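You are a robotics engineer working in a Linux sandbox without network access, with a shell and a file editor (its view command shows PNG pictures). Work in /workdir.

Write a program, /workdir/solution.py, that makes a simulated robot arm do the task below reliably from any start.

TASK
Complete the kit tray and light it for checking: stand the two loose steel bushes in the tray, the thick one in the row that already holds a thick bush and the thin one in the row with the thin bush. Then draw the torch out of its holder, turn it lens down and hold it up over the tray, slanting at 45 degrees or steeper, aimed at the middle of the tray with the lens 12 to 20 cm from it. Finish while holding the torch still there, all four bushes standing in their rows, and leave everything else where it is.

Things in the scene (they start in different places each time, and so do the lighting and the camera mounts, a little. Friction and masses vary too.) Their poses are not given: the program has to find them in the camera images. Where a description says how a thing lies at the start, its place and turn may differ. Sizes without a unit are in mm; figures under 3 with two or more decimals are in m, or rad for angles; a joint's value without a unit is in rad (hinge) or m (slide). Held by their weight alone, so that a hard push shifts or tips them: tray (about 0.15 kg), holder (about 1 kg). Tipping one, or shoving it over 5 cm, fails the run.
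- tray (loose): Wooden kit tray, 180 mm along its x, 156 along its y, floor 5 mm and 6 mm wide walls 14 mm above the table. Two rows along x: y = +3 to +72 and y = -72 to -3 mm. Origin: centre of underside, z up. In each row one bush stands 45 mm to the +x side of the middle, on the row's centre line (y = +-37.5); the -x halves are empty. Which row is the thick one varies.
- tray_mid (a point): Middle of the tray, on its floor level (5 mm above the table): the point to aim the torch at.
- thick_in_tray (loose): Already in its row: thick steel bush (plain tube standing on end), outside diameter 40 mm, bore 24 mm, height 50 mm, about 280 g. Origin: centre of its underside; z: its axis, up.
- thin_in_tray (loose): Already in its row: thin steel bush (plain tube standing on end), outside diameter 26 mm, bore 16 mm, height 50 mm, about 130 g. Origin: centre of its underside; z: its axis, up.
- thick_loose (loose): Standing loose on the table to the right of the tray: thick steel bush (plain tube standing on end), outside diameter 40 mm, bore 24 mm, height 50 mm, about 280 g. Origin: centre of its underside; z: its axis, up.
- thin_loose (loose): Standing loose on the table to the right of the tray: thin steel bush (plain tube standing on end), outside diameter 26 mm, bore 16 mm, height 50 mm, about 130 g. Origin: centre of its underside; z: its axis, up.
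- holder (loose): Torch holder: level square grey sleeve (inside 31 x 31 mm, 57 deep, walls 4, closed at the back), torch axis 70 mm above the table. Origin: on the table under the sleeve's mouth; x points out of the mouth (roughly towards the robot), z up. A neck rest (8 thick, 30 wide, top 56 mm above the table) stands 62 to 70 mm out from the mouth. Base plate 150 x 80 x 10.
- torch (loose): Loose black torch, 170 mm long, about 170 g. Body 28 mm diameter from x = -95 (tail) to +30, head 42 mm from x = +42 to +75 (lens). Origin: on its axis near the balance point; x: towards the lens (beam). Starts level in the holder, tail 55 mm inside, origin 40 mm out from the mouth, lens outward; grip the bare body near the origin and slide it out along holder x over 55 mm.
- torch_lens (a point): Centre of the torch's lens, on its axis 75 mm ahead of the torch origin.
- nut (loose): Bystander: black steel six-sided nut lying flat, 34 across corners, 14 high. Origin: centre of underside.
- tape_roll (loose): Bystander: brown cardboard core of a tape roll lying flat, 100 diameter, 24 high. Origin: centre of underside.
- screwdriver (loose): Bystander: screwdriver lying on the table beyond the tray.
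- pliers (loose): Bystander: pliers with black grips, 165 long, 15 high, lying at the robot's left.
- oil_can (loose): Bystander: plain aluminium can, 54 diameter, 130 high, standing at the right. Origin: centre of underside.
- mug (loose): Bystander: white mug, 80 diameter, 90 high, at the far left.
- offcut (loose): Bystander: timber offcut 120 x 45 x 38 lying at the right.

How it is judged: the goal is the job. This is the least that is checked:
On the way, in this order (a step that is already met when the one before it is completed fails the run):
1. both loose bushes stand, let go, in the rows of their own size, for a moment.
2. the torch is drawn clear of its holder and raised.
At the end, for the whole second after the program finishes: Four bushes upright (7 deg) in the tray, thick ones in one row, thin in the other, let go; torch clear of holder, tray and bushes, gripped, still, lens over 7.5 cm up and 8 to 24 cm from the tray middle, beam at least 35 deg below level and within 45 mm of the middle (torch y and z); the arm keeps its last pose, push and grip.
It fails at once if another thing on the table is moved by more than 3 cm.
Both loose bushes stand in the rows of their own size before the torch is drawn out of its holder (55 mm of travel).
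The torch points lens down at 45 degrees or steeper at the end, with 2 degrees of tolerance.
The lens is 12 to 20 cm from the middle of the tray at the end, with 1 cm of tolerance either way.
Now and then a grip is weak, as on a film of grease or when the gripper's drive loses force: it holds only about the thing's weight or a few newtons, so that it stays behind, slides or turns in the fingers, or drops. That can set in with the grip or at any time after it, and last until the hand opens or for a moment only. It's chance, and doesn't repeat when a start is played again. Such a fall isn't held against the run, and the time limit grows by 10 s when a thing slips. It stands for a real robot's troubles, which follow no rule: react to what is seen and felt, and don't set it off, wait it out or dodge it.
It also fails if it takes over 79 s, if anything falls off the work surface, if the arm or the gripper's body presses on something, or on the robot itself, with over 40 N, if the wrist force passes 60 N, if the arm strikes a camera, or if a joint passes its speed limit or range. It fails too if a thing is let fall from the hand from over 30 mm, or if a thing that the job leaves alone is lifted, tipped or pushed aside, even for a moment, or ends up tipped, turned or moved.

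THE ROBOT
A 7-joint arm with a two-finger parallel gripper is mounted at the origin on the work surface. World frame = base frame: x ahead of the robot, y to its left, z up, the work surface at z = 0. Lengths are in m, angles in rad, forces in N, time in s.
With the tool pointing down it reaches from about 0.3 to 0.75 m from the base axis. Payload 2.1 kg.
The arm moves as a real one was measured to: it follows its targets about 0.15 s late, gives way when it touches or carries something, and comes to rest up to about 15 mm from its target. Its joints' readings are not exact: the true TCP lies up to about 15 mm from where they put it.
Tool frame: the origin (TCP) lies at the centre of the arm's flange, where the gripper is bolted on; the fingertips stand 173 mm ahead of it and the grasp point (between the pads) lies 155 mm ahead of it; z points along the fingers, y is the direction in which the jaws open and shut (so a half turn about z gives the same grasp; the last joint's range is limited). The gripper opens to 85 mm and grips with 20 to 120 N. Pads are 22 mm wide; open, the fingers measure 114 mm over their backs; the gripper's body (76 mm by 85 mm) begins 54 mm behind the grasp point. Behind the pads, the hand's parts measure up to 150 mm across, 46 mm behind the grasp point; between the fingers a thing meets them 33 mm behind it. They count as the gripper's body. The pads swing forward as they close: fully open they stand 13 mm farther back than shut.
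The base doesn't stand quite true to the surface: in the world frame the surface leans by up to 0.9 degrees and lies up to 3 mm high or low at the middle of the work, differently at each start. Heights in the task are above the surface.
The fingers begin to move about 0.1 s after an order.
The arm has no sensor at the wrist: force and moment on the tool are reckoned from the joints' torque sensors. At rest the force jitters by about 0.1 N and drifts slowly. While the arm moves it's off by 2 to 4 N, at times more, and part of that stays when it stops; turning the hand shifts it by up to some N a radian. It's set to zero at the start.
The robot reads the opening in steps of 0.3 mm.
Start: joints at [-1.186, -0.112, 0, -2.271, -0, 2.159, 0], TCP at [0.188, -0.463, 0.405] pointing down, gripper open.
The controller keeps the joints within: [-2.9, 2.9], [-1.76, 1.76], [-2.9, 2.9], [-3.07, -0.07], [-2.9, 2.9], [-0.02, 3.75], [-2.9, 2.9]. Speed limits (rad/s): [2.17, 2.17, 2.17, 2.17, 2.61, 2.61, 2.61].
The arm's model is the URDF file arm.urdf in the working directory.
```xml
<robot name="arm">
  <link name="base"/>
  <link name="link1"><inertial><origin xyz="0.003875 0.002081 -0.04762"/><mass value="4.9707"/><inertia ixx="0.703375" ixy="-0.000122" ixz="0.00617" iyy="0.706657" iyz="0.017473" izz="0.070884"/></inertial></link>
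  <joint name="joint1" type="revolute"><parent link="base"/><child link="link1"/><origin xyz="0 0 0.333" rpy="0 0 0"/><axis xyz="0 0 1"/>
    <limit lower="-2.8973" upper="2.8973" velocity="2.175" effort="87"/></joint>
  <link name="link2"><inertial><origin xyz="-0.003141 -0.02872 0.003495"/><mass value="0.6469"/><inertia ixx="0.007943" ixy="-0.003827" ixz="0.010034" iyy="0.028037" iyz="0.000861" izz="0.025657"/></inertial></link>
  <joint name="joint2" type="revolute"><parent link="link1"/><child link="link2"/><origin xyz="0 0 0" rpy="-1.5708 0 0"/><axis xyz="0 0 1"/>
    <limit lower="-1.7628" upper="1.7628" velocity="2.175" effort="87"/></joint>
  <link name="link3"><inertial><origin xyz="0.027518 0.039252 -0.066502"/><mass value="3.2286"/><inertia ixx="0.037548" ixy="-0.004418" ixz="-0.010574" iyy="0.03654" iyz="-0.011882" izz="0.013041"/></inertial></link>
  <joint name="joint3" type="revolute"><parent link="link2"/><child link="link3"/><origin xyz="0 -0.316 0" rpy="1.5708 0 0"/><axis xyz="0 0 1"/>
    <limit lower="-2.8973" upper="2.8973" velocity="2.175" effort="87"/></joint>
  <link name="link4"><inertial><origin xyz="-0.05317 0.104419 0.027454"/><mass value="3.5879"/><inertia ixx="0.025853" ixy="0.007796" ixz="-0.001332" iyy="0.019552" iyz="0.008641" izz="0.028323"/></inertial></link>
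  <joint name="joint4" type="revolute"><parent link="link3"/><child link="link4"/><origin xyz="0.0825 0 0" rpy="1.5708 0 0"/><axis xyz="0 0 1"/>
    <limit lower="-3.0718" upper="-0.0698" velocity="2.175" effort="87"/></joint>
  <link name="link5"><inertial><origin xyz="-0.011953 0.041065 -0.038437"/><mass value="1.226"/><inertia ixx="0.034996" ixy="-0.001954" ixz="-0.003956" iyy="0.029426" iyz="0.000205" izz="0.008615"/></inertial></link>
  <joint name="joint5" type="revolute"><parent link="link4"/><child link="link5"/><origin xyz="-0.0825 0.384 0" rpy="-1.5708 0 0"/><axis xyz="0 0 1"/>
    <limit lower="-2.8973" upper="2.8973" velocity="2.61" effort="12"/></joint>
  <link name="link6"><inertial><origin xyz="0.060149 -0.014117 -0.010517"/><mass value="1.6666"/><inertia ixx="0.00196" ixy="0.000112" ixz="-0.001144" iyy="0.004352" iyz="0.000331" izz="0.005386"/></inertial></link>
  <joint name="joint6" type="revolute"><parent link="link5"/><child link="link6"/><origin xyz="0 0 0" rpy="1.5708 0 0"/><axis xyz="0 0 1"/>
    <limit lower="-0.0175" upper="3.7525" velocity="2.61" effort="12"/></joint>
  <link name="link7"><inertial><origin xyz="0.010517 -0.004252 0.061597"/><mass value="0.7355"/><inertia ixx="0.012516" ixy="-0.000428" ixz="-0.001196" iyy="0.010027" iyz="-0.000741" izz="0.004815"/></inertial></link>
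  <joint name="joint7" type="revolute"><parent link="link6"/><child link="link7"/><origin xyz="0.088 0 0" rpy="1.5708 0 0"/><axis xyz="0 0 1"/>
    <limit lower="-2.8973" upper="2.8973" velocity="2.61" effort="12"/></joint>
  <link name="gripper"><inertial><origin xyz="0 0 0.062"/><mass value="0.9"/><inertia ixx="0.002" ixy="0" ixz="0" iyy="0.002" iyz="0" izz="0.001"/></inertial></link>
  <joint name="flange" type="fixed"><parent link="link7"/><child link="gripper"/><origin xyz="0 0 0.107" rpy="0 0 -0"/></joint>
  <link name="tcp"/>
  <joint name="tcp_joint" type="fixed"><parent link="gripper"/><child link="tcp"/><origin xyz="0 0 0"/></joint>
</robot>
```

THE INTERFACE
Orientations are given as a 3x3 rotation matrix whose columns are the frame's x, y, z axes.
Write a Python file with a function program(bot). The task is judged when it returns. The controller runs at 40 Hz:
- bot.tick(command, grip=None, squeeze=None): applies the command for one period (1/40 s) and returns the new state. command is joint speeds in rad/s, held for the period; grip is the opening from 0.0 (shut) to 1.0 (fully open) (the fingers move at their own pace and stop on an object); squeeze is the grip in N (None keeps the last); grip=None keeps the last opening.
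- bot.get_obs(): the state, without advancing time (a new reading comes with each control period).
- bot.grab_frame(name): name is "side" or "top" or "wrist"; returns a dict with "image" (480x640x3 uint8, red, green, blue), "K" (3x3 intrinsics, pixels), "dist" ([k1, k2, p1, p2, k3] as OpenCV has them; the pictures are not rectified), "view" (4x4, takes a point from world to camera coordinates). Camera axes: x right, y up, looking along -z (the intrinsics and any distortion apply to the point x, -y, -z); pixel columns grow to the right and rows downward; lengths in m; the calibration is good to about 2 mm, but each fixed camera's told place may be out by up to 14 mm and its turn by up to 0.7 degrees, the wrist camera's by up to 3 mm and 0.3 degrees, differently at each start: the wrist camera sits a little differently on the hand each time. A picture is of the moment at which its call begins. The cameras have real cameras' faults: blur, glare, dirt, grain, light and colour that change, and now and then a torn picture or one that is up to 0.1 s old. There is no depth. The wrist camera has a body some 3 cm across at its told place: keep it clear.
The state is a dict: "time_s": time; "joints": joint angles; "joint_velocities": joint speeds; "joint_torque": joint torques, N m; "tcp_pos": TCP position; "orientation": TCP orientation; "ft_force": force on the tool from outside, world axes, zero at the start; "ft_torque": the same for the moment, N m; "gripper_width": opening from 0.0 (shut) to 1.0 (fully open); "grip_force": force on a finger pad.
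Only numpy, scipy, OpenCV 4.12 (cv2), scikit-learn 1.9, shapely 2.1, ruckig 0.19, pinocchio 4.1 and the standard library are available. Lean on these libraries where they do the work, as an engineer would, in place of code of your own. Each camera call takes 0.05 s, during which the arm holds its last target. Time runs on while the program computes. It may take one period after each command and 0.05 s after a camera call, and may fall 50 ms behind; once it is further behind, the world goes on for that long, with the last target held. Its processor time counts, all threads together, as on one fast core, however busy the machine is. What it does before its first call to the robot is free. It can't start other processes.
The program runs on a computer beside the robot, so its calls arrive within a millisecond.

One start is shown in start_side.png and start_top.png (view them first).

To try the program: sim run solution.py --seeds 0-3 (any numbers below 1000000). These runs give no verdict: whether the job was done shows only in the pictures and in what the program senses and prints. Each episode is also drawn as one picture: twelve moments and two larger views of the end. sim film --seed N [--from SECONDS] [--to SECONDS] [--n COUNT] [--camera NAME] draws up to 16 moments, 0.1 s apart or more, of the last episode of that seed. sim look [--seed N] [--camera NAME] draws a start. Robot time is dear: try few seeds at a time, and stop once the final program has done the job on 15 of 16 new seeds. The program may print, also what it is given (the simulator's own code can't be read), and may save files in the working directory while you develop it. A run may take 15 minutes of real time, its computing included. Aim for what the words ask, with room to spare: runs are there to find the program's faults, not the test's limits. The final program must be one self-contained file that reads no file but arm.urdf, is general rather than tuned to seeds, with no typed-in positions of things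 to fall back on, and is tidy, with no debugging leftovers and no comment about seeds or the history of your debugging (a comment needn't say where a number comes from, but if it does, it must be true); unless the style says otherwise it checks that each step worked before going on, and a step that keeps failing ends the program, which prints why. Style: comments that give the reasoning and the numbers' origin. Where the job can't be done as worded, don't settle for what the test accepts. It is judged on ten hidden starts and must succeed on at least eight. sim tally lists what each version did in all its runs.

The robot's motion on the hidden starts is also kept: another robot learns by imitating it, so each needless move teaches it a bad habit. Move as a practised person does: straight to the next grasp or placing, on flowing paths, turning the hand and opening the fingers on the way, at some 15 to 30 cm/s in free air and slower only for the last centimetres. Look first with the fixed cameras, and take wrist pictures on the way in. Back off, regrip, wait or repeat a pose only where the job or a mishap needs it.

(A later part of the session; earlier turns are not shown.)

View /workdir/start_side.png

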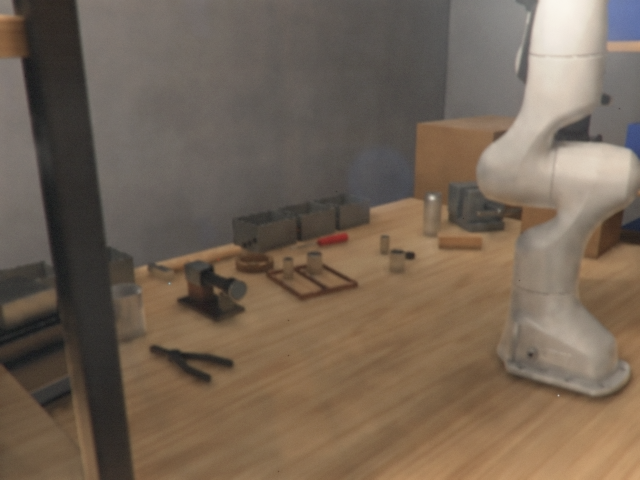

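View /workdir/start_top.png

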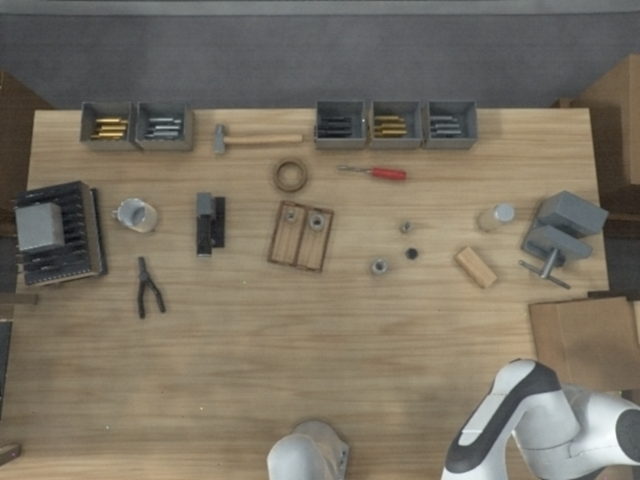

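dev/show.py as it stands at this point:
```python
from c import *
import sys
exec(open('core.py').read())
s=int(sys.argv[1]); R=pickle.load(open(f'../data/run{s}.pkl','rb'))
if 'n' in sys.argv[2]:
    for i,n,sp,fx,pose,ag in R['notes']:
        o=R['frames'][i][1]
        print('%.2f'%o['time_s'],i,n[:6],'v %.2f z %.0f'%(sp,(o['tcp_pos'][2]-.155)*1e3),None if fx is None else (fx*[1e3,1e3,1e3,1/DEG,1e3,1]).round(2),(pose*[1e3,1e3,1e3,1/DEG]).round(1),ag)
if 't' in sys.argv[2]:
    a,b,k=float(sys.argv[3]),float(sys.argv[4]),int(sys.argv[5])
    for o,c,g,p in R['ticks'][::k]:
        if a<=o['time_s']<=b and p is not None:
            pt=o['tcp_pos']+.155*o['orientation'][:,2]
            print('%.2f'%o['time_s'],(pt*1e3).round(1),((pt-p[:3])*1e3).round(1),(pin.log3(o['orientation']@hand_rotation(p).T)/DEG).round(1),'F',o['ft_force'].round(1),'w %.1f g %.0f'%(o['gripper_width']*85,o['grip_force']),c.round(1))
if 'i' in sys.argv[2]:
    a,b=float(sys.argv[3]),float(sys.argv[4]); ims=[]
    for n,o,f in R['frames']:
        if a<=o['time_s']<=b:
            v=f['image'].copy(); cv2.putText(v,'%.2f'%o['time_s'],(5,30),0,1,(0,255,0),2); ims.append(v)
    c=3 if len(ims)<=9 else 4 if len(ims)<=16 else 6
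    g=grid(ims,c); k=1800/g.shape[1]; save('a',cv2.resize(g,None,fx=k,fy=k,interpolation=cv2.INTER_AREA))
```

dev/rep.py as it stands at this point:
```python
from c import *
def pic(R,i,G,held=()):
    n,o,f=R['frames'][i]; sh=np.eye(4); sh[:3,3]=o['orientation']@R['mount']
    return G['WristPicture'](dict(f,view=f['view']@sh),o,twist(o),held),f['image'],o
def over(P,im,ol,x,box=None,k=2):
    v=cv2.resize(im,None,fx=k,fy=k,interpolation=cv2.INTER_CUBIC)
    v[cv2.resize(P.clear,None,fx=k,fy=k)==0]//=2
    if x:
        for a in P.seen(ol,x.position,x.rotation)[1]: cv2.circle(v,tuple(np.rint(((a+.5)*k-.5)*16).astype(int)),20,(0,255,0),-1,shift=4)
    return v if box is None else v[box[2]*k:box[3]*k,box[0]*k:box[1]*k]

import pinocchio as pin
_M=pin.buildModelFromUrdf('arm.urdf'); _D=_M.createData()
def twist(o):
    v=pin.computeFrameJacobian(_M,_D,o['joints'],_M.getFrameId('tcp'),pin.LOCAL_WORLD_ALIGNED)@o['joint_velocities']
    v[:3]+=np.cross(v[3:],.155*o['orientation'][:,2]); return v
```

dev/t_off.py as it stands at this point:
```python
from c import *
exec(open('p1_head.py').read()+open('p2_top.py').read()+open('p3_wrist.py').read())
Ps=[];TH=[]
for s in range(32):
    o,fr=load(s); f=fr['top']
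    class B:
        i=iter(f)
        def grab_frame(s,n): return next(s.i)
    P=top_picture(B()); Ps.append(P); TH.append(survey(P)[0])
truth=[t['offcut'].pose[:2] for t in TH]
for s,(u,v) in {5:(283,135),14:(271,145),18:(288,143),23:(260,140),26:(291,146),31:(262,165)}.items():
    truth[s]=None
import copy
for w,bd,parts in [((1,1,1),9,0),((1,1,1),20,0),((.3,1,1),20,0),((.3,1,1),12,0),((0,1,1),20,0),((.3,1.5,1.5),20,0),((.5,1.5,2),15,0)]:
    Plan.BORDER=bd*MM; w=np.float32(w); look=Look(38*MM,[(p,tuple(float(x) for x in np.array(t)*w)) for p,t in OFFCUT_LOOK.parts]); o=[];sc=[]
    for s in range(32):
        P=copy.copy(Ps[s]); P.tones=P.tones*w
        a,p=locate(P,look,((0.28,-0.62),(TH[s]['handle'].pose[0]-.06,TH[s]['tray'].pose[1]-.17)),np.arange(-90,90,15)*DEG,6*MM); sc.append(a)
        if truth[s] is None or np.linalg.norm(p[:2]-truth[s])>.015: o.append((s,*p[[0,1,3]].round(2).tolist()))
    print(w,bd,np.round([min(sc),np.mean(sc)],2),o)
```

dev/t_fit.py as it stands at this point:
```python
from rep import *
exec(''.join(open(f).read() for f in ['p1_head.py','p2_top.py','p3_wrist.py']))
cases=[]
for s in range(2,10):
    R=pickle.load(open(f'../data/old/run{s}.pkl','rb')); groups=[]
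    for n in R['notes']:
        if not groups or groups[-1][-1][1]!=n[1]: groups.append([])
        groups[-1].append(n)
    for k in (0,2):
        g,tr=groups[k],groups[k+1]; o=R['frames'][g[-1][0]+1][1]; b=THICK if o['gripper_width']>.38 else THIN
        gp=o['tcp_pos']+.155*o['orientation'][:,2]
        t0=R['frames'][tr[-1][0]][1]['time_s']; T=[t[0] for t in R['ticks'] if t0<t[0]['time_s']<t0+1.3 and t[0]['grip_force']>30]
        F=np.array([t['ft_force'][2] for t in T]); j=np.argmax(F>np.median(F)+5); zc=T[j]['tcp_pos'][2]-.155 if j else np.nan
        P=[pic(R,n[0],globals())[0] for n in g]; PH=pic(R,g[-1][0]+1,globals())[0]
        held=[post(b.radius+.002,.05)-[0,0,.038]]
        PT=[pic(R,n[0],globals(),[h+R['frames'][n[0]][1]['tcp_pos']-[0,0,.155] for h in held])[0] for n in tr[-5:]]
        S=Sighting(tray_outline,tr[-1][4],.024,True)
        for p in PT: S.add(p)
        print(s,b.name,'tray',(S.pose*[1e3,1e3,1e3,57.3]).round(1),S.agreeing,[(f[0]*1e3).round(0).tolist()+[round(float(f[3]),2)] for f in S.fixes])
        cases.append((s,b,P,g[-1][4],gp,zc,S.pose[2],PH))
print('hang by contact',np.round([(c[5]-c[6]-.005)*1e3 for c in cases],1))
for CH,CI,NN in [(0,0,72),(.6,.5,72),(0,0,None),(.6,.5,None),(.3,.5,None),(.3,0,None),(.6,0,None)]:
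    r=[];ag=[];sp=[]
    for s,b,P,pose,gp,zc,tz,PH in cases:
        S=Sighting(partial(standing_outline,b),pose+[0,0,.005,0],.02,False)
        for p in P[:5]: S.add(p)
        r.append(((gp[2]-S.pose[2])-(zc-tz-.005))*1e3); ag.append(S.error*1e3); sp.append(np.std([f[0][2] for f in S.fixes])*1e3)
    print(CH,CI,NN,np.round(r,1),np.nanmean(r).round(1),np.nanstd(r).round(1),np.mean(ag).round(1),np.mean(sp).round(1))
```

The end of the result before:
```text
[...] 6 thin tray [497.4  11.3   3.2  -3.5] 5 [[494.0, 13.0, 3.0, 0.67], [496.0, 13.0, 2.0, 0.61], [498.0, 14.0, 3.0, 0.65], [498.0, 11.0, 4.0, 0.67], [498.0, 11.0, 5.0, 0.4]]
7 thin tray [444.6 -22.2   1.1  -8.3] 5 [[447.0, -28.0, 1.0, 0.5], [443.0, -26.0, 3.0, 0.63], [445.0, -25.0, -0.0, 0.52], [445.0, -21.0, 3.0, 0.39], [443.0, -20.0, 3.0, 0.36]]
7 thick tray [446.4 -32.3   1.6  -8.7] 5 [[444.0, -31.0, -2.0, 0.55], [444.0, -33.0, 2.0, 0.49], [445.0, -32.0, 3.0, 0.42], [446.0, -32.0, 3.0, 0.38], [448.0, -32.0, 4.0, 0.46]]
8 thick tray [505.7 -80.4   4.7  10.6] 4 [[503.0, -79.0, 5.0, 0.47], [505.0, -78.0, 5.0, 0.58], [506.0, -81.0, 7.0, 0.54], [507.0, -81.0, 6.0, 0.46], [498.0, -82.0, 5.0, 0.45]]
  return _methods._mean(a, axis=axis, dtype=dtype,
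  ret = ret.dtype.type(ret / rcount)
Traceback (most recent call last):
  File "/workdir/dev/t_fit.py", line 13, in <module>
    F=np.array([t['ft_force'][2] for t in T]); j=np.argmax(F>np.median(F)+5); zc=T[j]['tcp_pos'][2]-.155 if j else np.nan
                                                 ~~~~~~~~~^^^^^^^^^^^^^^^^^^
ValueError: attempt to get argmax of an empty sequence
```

```bash
cd /workdir/dev; python3 show.py 8 t 8.6 12.2 2 | cut -c1-92; python3 - <<'E'
from rep import *
exec(''.join(open(f).read() for f in ['p1_head.py','p2_top.py','p3_wrist.py']))
out=[]
for s in (7,2):
    R=pickle.load(open(f'../data/old/run{s}.pkl','rb')); N=[n for n in R['notes'] if n[1][:4]=='tray']
    ends=[k for k in range(len(N)) if k==len(N)-1 or N[k+1][0]-N[k][0]>1]
    for e in ends:
        for n in (N[e-2],N[e-1],N[e]):
            P,im,o=pic(R,n[0],globals()); p=P.search(tray_outline,n[4],.02); x=P.fit(tray_outline,p[:3],rot_z(p[3]),[.03,.03,.015,.012,.012,.06]); out.append(over(P,im,tray_outline,x,(0,640,60,420),1))
save('b',grid(out,3))
E
python3 show.py 8 i 8.6 12.2
```

View /tmp/a.png

View /tmp/b.png

```text
8.61 [ 605.7 -337.8   42.4] [-0.5  0.4 -0.1] [ 0.1 -0.1 -0.3] F [8.4 0.8 0.5] w 49.9 g 0 [ 0
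8.66 [ 605.8 -337.9   38.5] [-0.3  0.3 -0.2] [ 0.1 -0.1 -0.3] F [ 6.8  1.  -0.2] w 49.9 g 0 
8.71 [ 605.9 -337.9   36.1] [-0.2  0.3 -0.3] [ 0.1 -0.1 -0.3] F [7.2 0.9 0.1] w 49.9 g 0 [ 0
8.76 [ 605.8 -337.9   35. ] [-0.3  0.3 -0.3] [ 0.1 -0.  -0.3] F [7.  1.6 0.5] w 49.9 g 0 [ 0
8.81 [ 605.7 -337.9   34.8] [-0.4  0.3 -0.2] [ 0.1 -0.  -0.3] F [6.6 1.4 0.8] w 47.6 g 0 [ 0
8.86 [ 605.8 -338.    34.9] [-0.3  0.2 -0.1] [ 0.1 -0.  -0.3] F [6.6 1.8 1.1] w 40.4 g 0 [ 0
8.91 [ 605.8 -338.    34.9] [-0.3  0.2 -0.1] [ 0.1 -0.  -0.3] F [6.6 2.1 0.7] w 33.2 g 0 [ 0
8.96 [ 605.8 -338.    34.9] [-0.3  0.2 -0.1] [ 0.1 -0.  -0.2] F [6.4 1.4 7.7] w 25.6 g 11 [ 
9.01 [ 606.5 -338.3   35.6] [ 0.3 -0.1  0.6] [-0.  -0.1 -0.2] F [ 8.4 -0.2 -0.6] w 24.6 g 59
9.11 [ 606.3 -338.3   35.3] [ 0.2 -0.1  0.3] [-0.  -0.1 -0.2] F [ 8.1 -0.2  0.5] w 24.6 g 59
9.16 [ 606.3 -338.3   35.3] [ 0.2 -0.1  0. ] [-0.  -0.1 -0.2] F [ 7.8 -0.3 -0.5] w 24.0 g 66
9.21 [ 606.6 -338.4   35.6] [ 0.4 -0.3 -0.6] [-0.  -0.1 -0.2] F [ 6.9 -0.1 -1.9] w 24.0 g 67
9.26 [ 607.1 -338.7   37. ] [ 0.9 -0.5 -1.5] [-0.1 -0.2 -0.2] F [ 5.7  1.4 -3.6] w 24.6 g 15
9.36 [ 608.4 -339.5   45.2] [ 2.3 -1.3 -2.5] [-0.2 -0.4 -0.1] F [ 7.4  0.5 -2.9] w 24.6 g 8 
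9.41 [ 608.7 -339.5   52.3] [ 2.7 -1.6 -2.2] [-0.2 -0.4 -0.1] F [ 6.   0.9 -2.3] w 24.6 g 6 
9.46 [ 608.8 -339.1   60.8] [ 3.2 -2.1 -1.5] [-0.2 -0.3 -0. ] F [ 7.2 -0.6 -2.6] w 24.6 g 5 
9.56 [ 606.4 -334.2   79.1] [ 3.8 -2.4  0.3] [-0.2 -0.2  0.5] F [ 7.9 -0.2 -1.1] w 21.3 g 0 
9.61 [ 603.8 -329.4   87.5] [ 3.7 -2.3  1. ] [-0.1 -0.2  0.8] F [ 7.9 -2.1 -1.1] w 13.5 g 0 
9.71 [ 594.8 -314.1   99.3] [ 2.2 -0.8  0.8] [0.  0.1 0.9] F [ 9.1 -2.7  1.3] w 0.3 g 0 [ 0.
9.76 [ 588.4 -303.6  102.6] [0.7 0.6 0.4] [0.2 0.4 0.8] F [7.3 0.2 0.9] w 0.0 g 0 [ 0.2 -0.5
9.81 [ 582.5 -292.9  104.7] [0.4 1.1 0.5] [0.2 0.5 0.9] F [ 7.4 -0.4  0.3] w 0.0 g 0 [ 0.5 -
9.91 [ 570.5 -270.5  105.8] [0.5 1.1 0.5] [0.1 0.3 0.7] F [ 7.2 -1.1 -0.2] w 0.0 g 0 [ 0.3 -
9.96 [ 564.3 -259.4  105.8] [0.6 0.8 0.5] [0.  0.2 0.7] F [ 8.1  0.1 -0.1] w 0.0 g 0 [ 0.3 -
10.06 [ 551.6 -237.4  105.7] [ 0.3 -0.   0.4] [-0.   0.1  0.6] F [ 7.1 -1.7 -0.1] w 0.0 g 0 
10.11 [ 545.  -225.8  105.5] [-0.1  0.2  0.2] [-0.   0.1  0.5] F [ 5.1  0.3 -1.2] w 0.0 g 0 
10.16 [ 538.9 -214.6  105.5] [-0.  -0.1  0.2] [-0.   0.1  0.5] F [ 6.7 -1.  -0.7] w 0.0 g 0 
10.26 [ 526.2 -191.3  105.4] [-0.3  0.4  0.1] [-0.   0.1  0.4] F [ 7.4 -1.2  0.1] w 0.0 g 0 
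10.31 [ 520.1 -179.6  105.4] [-0.2  0.7  0.1] [-0.   0.1  0.5] F [ 7.5 -0.5 -0.2] w 0.0 g 0 
10.41 [ 507.8 -156.9  105.5] [-0.1  0.5  0.2] [-0.1  0.1  0.4] F [ 6.8 -1.1  0.3] w 0.0 g 0 
10.46 [ 501.3 -145.2  105.4] [-0.4  0.8  0.1] [-0.1  0.1  0.3] F [ 5.3  1.2 -0.4] w 0.0 g 0 
10.51 [ 495.3 -134.2  105.5] [-0.2  0.5  0.2] [-0.1  0.1  0.4] F [ 6.3 -1.8  0.5] w 0.0 g 0 
10.61 [ 482.5 -111.5  105.3] [-0.5  0.3  0. ] [-0.1  0.1  0.2] F [ 6.1 -0.4  0.5] w 0.0 g 0 
10.66 [ 476.5 -100.4  105.3] [-0.5  0.2 -0. ] [-0.1  0.1  0.3] F [ 5.5 -1.3 -0.1] w 0.0 g 0 
10.76 [465.6 -80.9 104.6] [-0.5 -0.4 -0.1] [-0.1  0.   0.3] F [ 5.3 -1.1  1.5] w 0.0 g 0 [ 0
10.81 [460.9 -72.7 102.8] [-0.7 -0.3 -0.3] [-0.1  0.   0.3] F [ 4.5 -0.2  0.1] w 0.0 g 0 [0.
10.86 [457.2 -66.3  99.9] [-0.8 -0.5  1.9] [-0.1  0.   0.3] F [ 4.5 -0.9  0.2] w 0.0 g 0 [ 0
10.96 [452.  -57.4  90.1] [-1.  -0.7  0.5] [-0.1 -0.1  0.3] F [4.5 0.6 1.6] w 0.0 g 0 [0.  0
11.01 [450.5 -54.9  83.8] [-1.2 -0.7  1. ] [-0.1 -0.1  0.2] F [4.5 1.5 0.9] w 0.0 g 0 [-0.  
11.11 [450.  -53.1  70.3] [-0.8 -0.6  2. ] [-0.1 -0.1  0.2] F [5.  1.6 0.5] w 0.0 g 0 [-0.  
11.16 [450.  -53.1  63.5] [-0.7 -0.5  1.8] [-0.1 -0.1  0.3] F [ 4.4  0.8 -0.5] w 0.0 g 0 [-0
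11.21 [449.7 -53.   57.4] [-1.  -0.5  1.3] [-0.1 -0.1  0.3] F [4.9 0.2 0.2] w 0.0 g 0 [-0.  
11.31 [449.  -52.9  49.1] [-1.7 -0.4 -0.2] [-0.1 -0.1  0.3] F [ 4.5 -0.2  0.3] w 0.0 g 0 [-0
11.36 [448.8 -52.9  46.7] [-1.9 -0.3 -0.8] [-0.  -0.   0.3] F [ 5.2 -0.7 -0.2] w 0.0 g 0 [-0
11.41 [448.9 -52.9  45.1] [-1.9 -0.3 -0.9] [-0.  -0.   0.3] F [ 4.6  0.5 -0.3] w 0.0 g 0 [-0
11.46 [449.  -52.9  43.8] [-1.7 -0.3 -0.8] [-0.  -0.   0.3] F [ 4.6  0.  -0.3] w 0.0 g 0 [-0
11.51 [449.2 -52.9  42.8] [-1.5 -0.4 -0.5] [-0.  -0.   0.3] F [ 4.5 -0.6  0.8] w 0.0 g 0 [ 0
11.56 [449.4 -52.9  41.7] [-1.4 -0.4 -0.1] [-0.  -0.   0.3] F [ 6.2 -1.5 -0.3] w 0.0 g 0 [ 0
11.61 [449.4 -52.9  40.7] [-1.4 -0.4  0.2] [-0.  -0.   0.3] F [ 5.7 -1.2  0.5] w 0.0 g 0 [ 0
11.66 [449.3 -52.9  39.5] [-1.5 -0.4  0.4] [-0.  -0.   0.3] F [ 5.4 -0.7  0.4] w 0.0 g 0 [ 0
11.71 [449.2 -52.9  38.1] [-1.6 -0.3  0.5] [-0.  -0.   0.3] F [5. 0. 1.] w 0.0 g 0 [ 0.  -0.
11.76 [449.1 -52.8  36.7] [-1.7 -0.3  0.5] [-0.  -0.   0.3] F [4.  0.1 1.3] w 0.0 g 0 [-0.  
11.81 [449.  -52.8  35.5] [-1.8 -0.3  0.4] [-0.  -0.   0.3] F [ 5.1 -0.6  0.8] w 0.0 g 0 [-0
11.86 [448.8 -52.8  34.9] [-2.  -0.3  0.3] [-0.   0.   0.3] F [ 4.5 -0.7  0.4] w 0.0 g 0 [-0
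11.91 [448.8 -52.8  34.9] [-2.  -0.3  0.3] [-0.   0.   0.3] F [ 4.9 -0.7  1. ] w 0.0 g 0 [-0
11.96 [448.8 -52.8  34.9] [-2.  -0.3  0.4] [-0.   0.   0.3] F [ 4.7 -0.8  0.8] w 0.0 g 0 [-0
12.01 [448.8 -52.8  34.9] [-2.  -0.3  0.4] [-0.   0.   0.3] F [ 4.6 -1.   0.7] w 0.0 g 0 [-0
12.06 [448.8 -52.8  34.9] [-2.  -0.3  0.4] [-0.   0.   0.3] F [ 4.6 -0.9  0.7] w 0.0 g 0 [ 0
12.11 [448.8 -52.8  34.9] [-2.  -0.3  0.4] [-0.   0.   0.3] F [ 4.7 -0.9  0.8] w 0.0 g 0 [-0
12.16 [448.8 -52.8  34.9] [-2.  -0.3  0.3] [-0.   0.   0.3] F [ 4.3 -1.   0.8] w 2.3 g 0 [ 0
```

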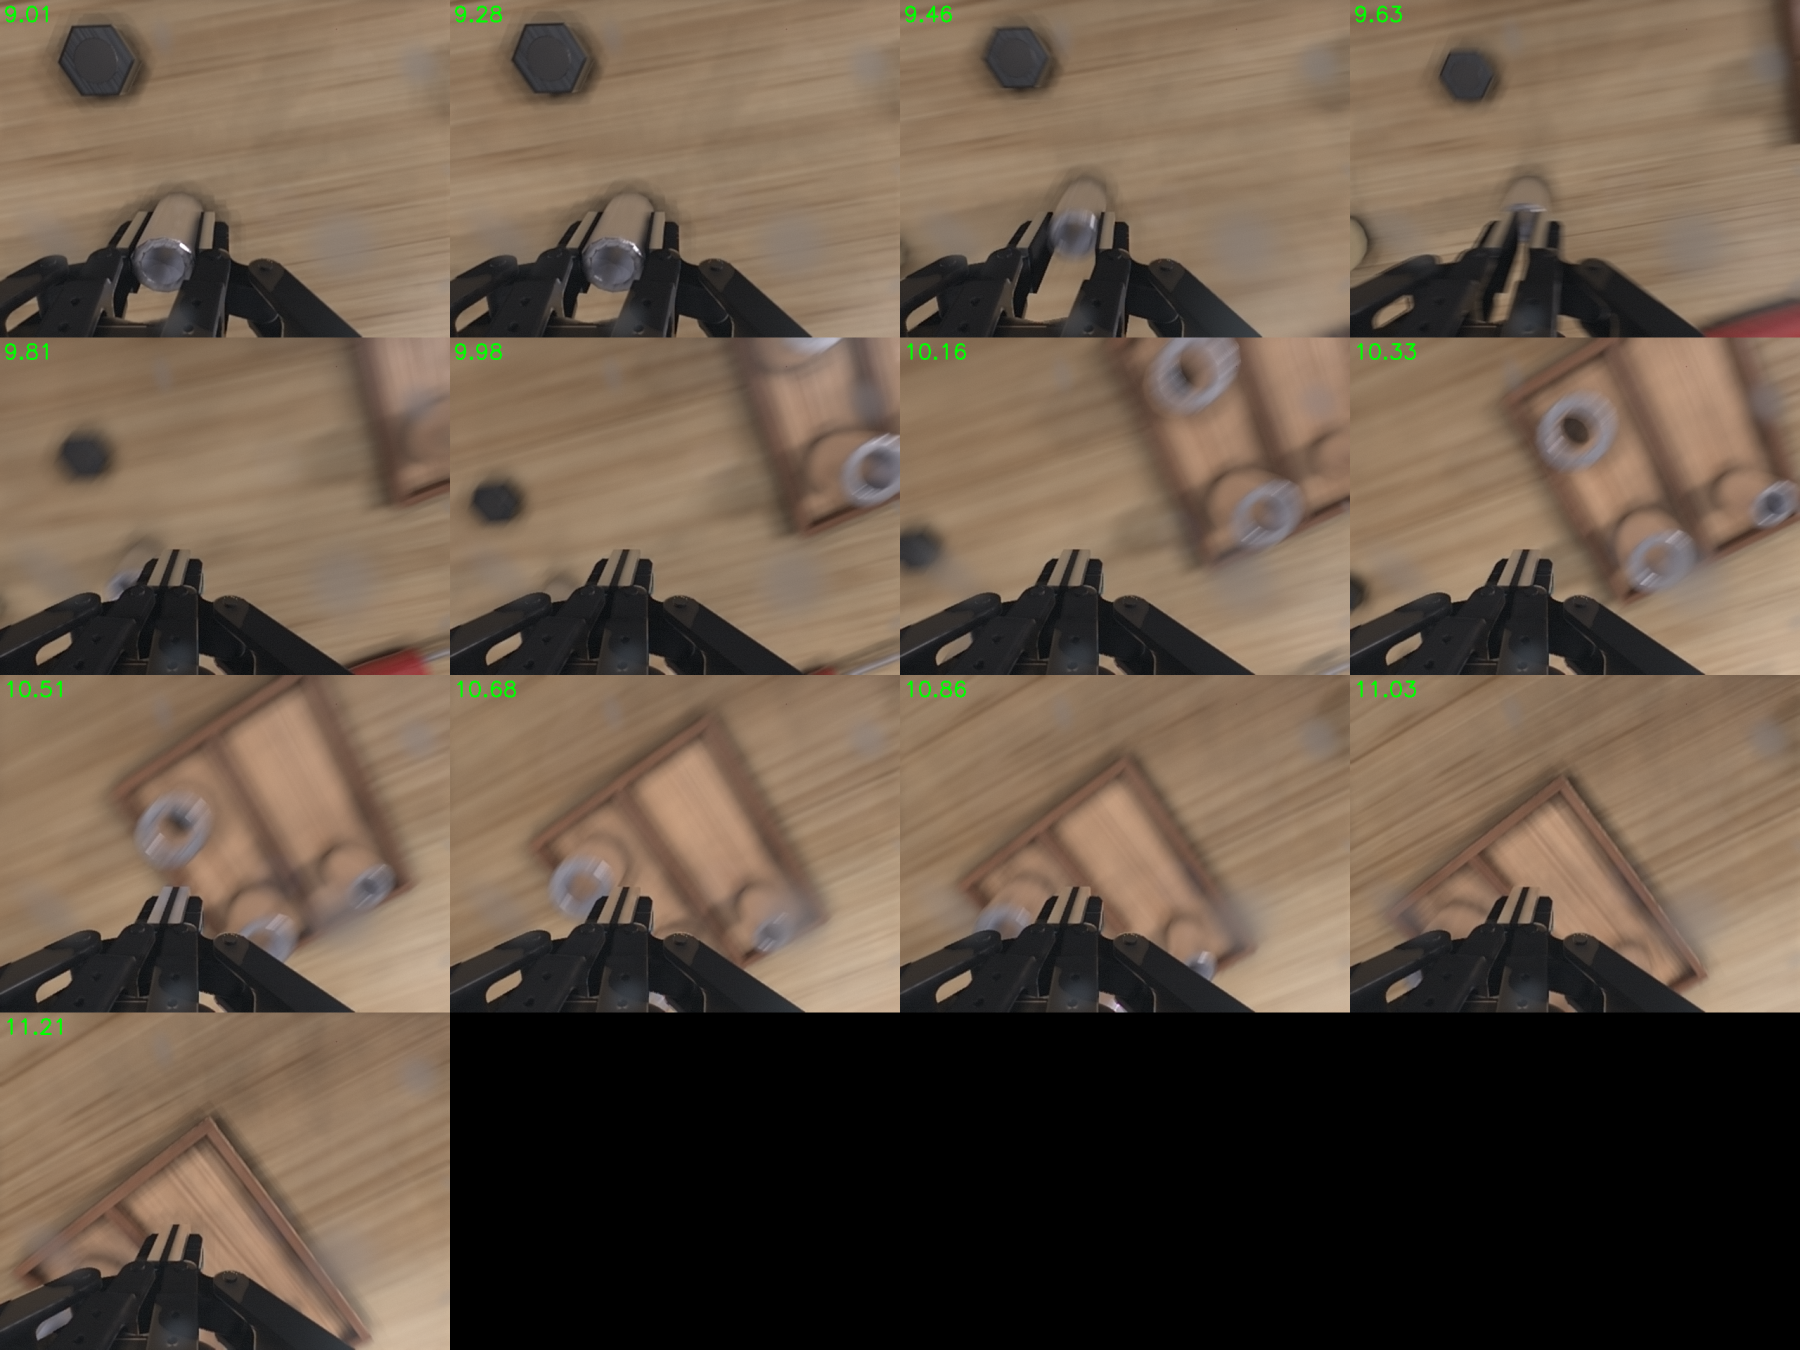

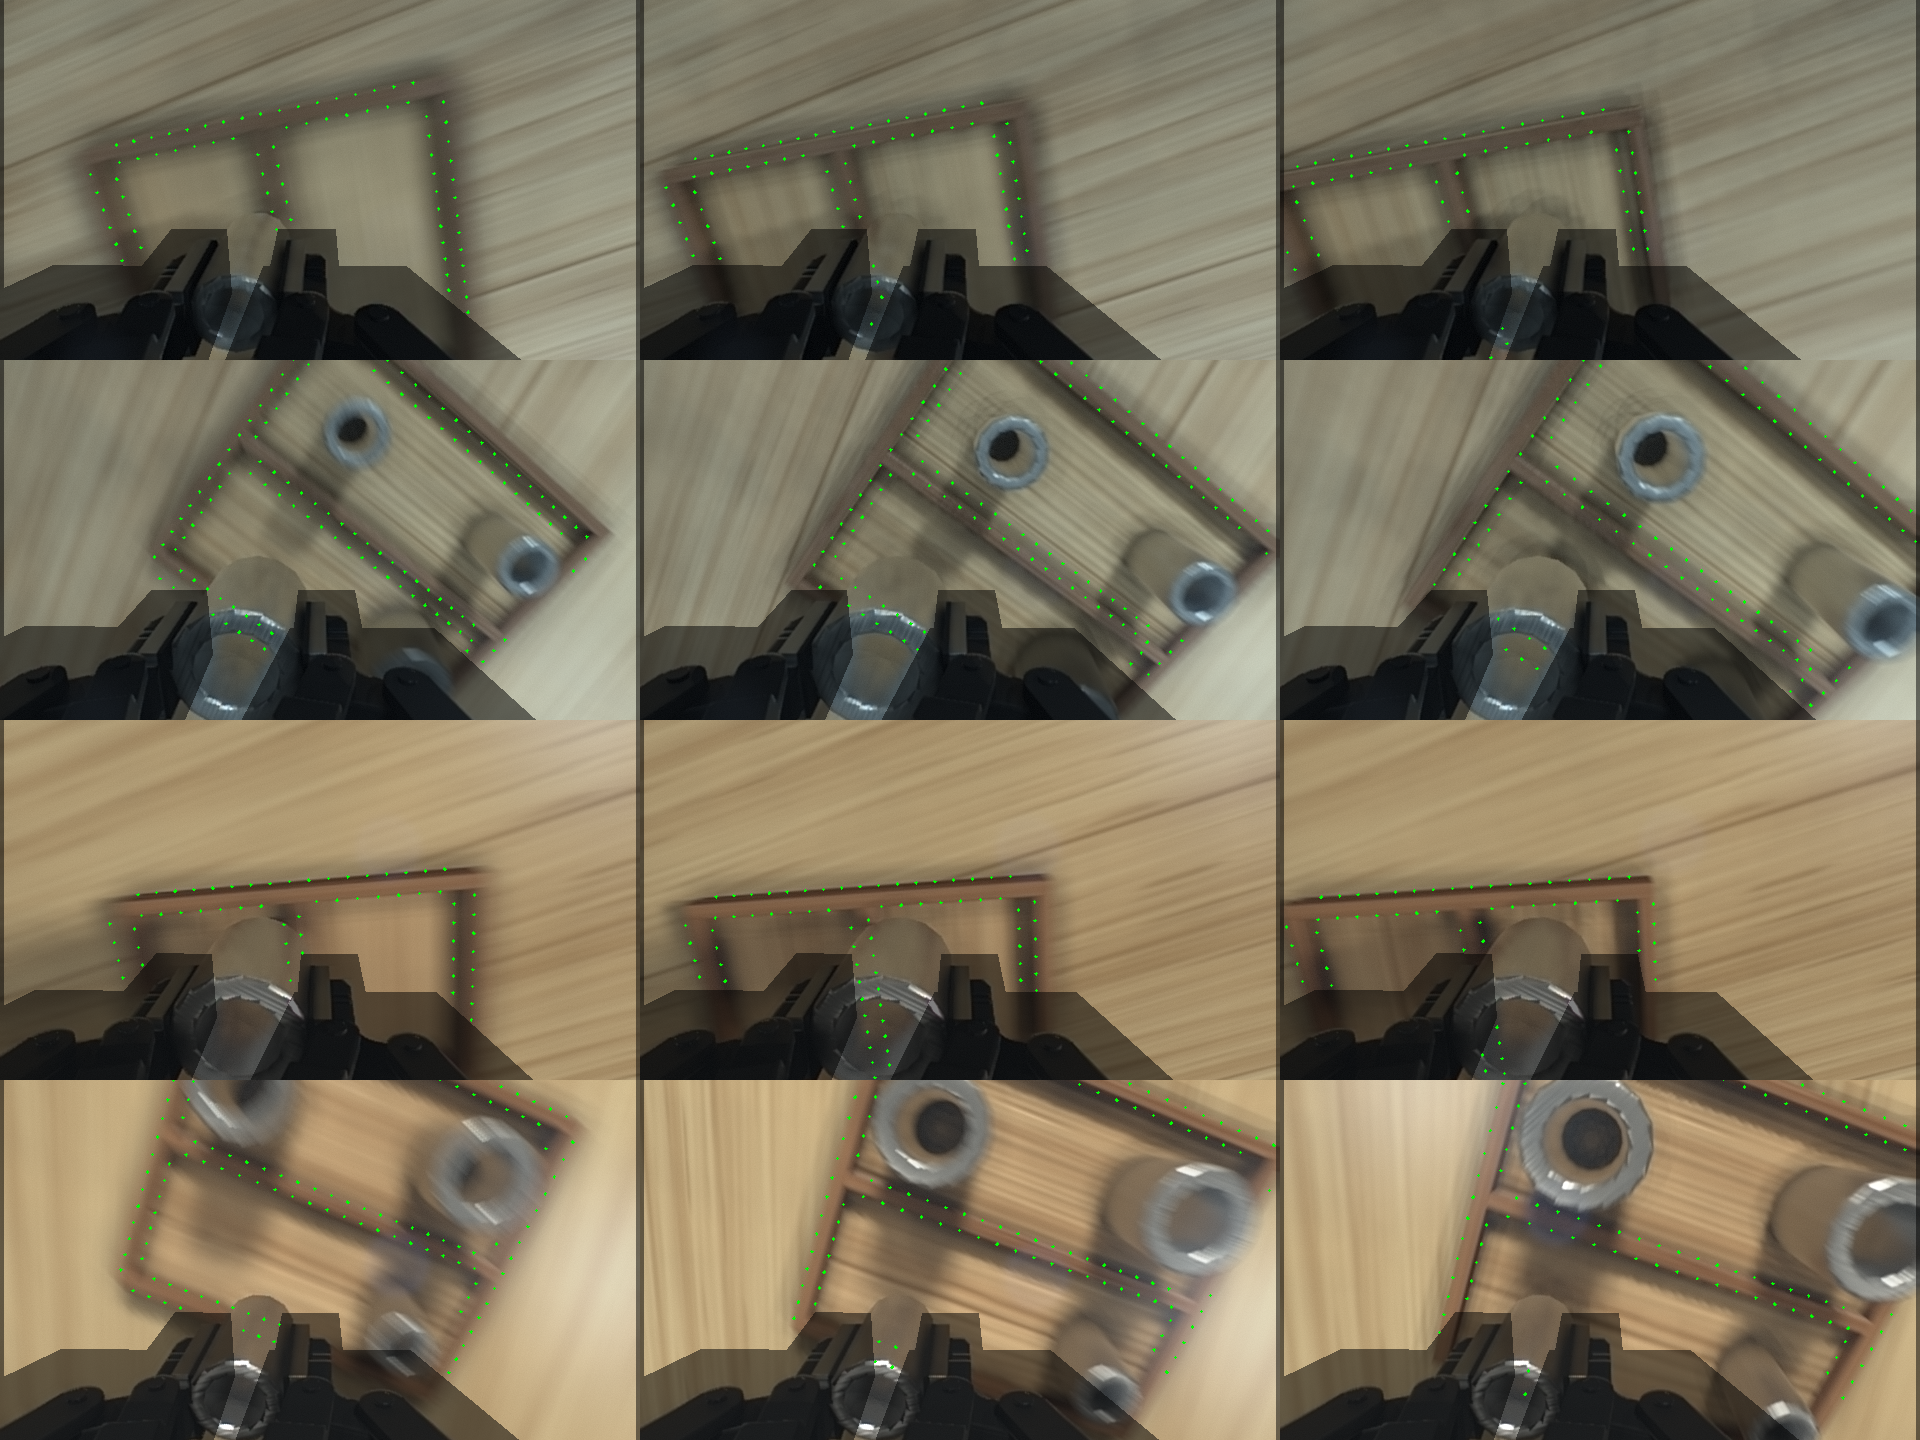

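```bash
cd /workdir/dev; python3 - <<'E'
from rep import *
exec(''.join(open(f).read() for f in ['p1_head.py','p2_top.py','p3_wrist.py']))
out=[]
for s in (2,3,4,5,7,9):
    R=pickle.load(open(f'../data/old/run{s}.pkl','rb')); N=[n for n in R['notes'] if n[1][:4]=='tray']
    im=R['frames'][N[-3][0]][2]['image'][:360]; L=np.log(cv2.GaussianBlur(im.astype(np.float32),(0,0),1.5)+10); L-=np.median(L,(0,1))
    g=lambda a,k:np.dstack([np.clip(128+a*k,0,255).astype(np.uint8)]*3)
    out+=[im,g(L[...,0]-L[...,1],600),g(L[...,2]-L[...,0],400),g(L[...,0]+L[...,2]-2*L[...,1],400)]
save('b',cv2.resize(grid(out,4),None,fx=.7,fy=.7,interpolation=cv2.INTER_AREA))
E
```

View /tmp/b.png

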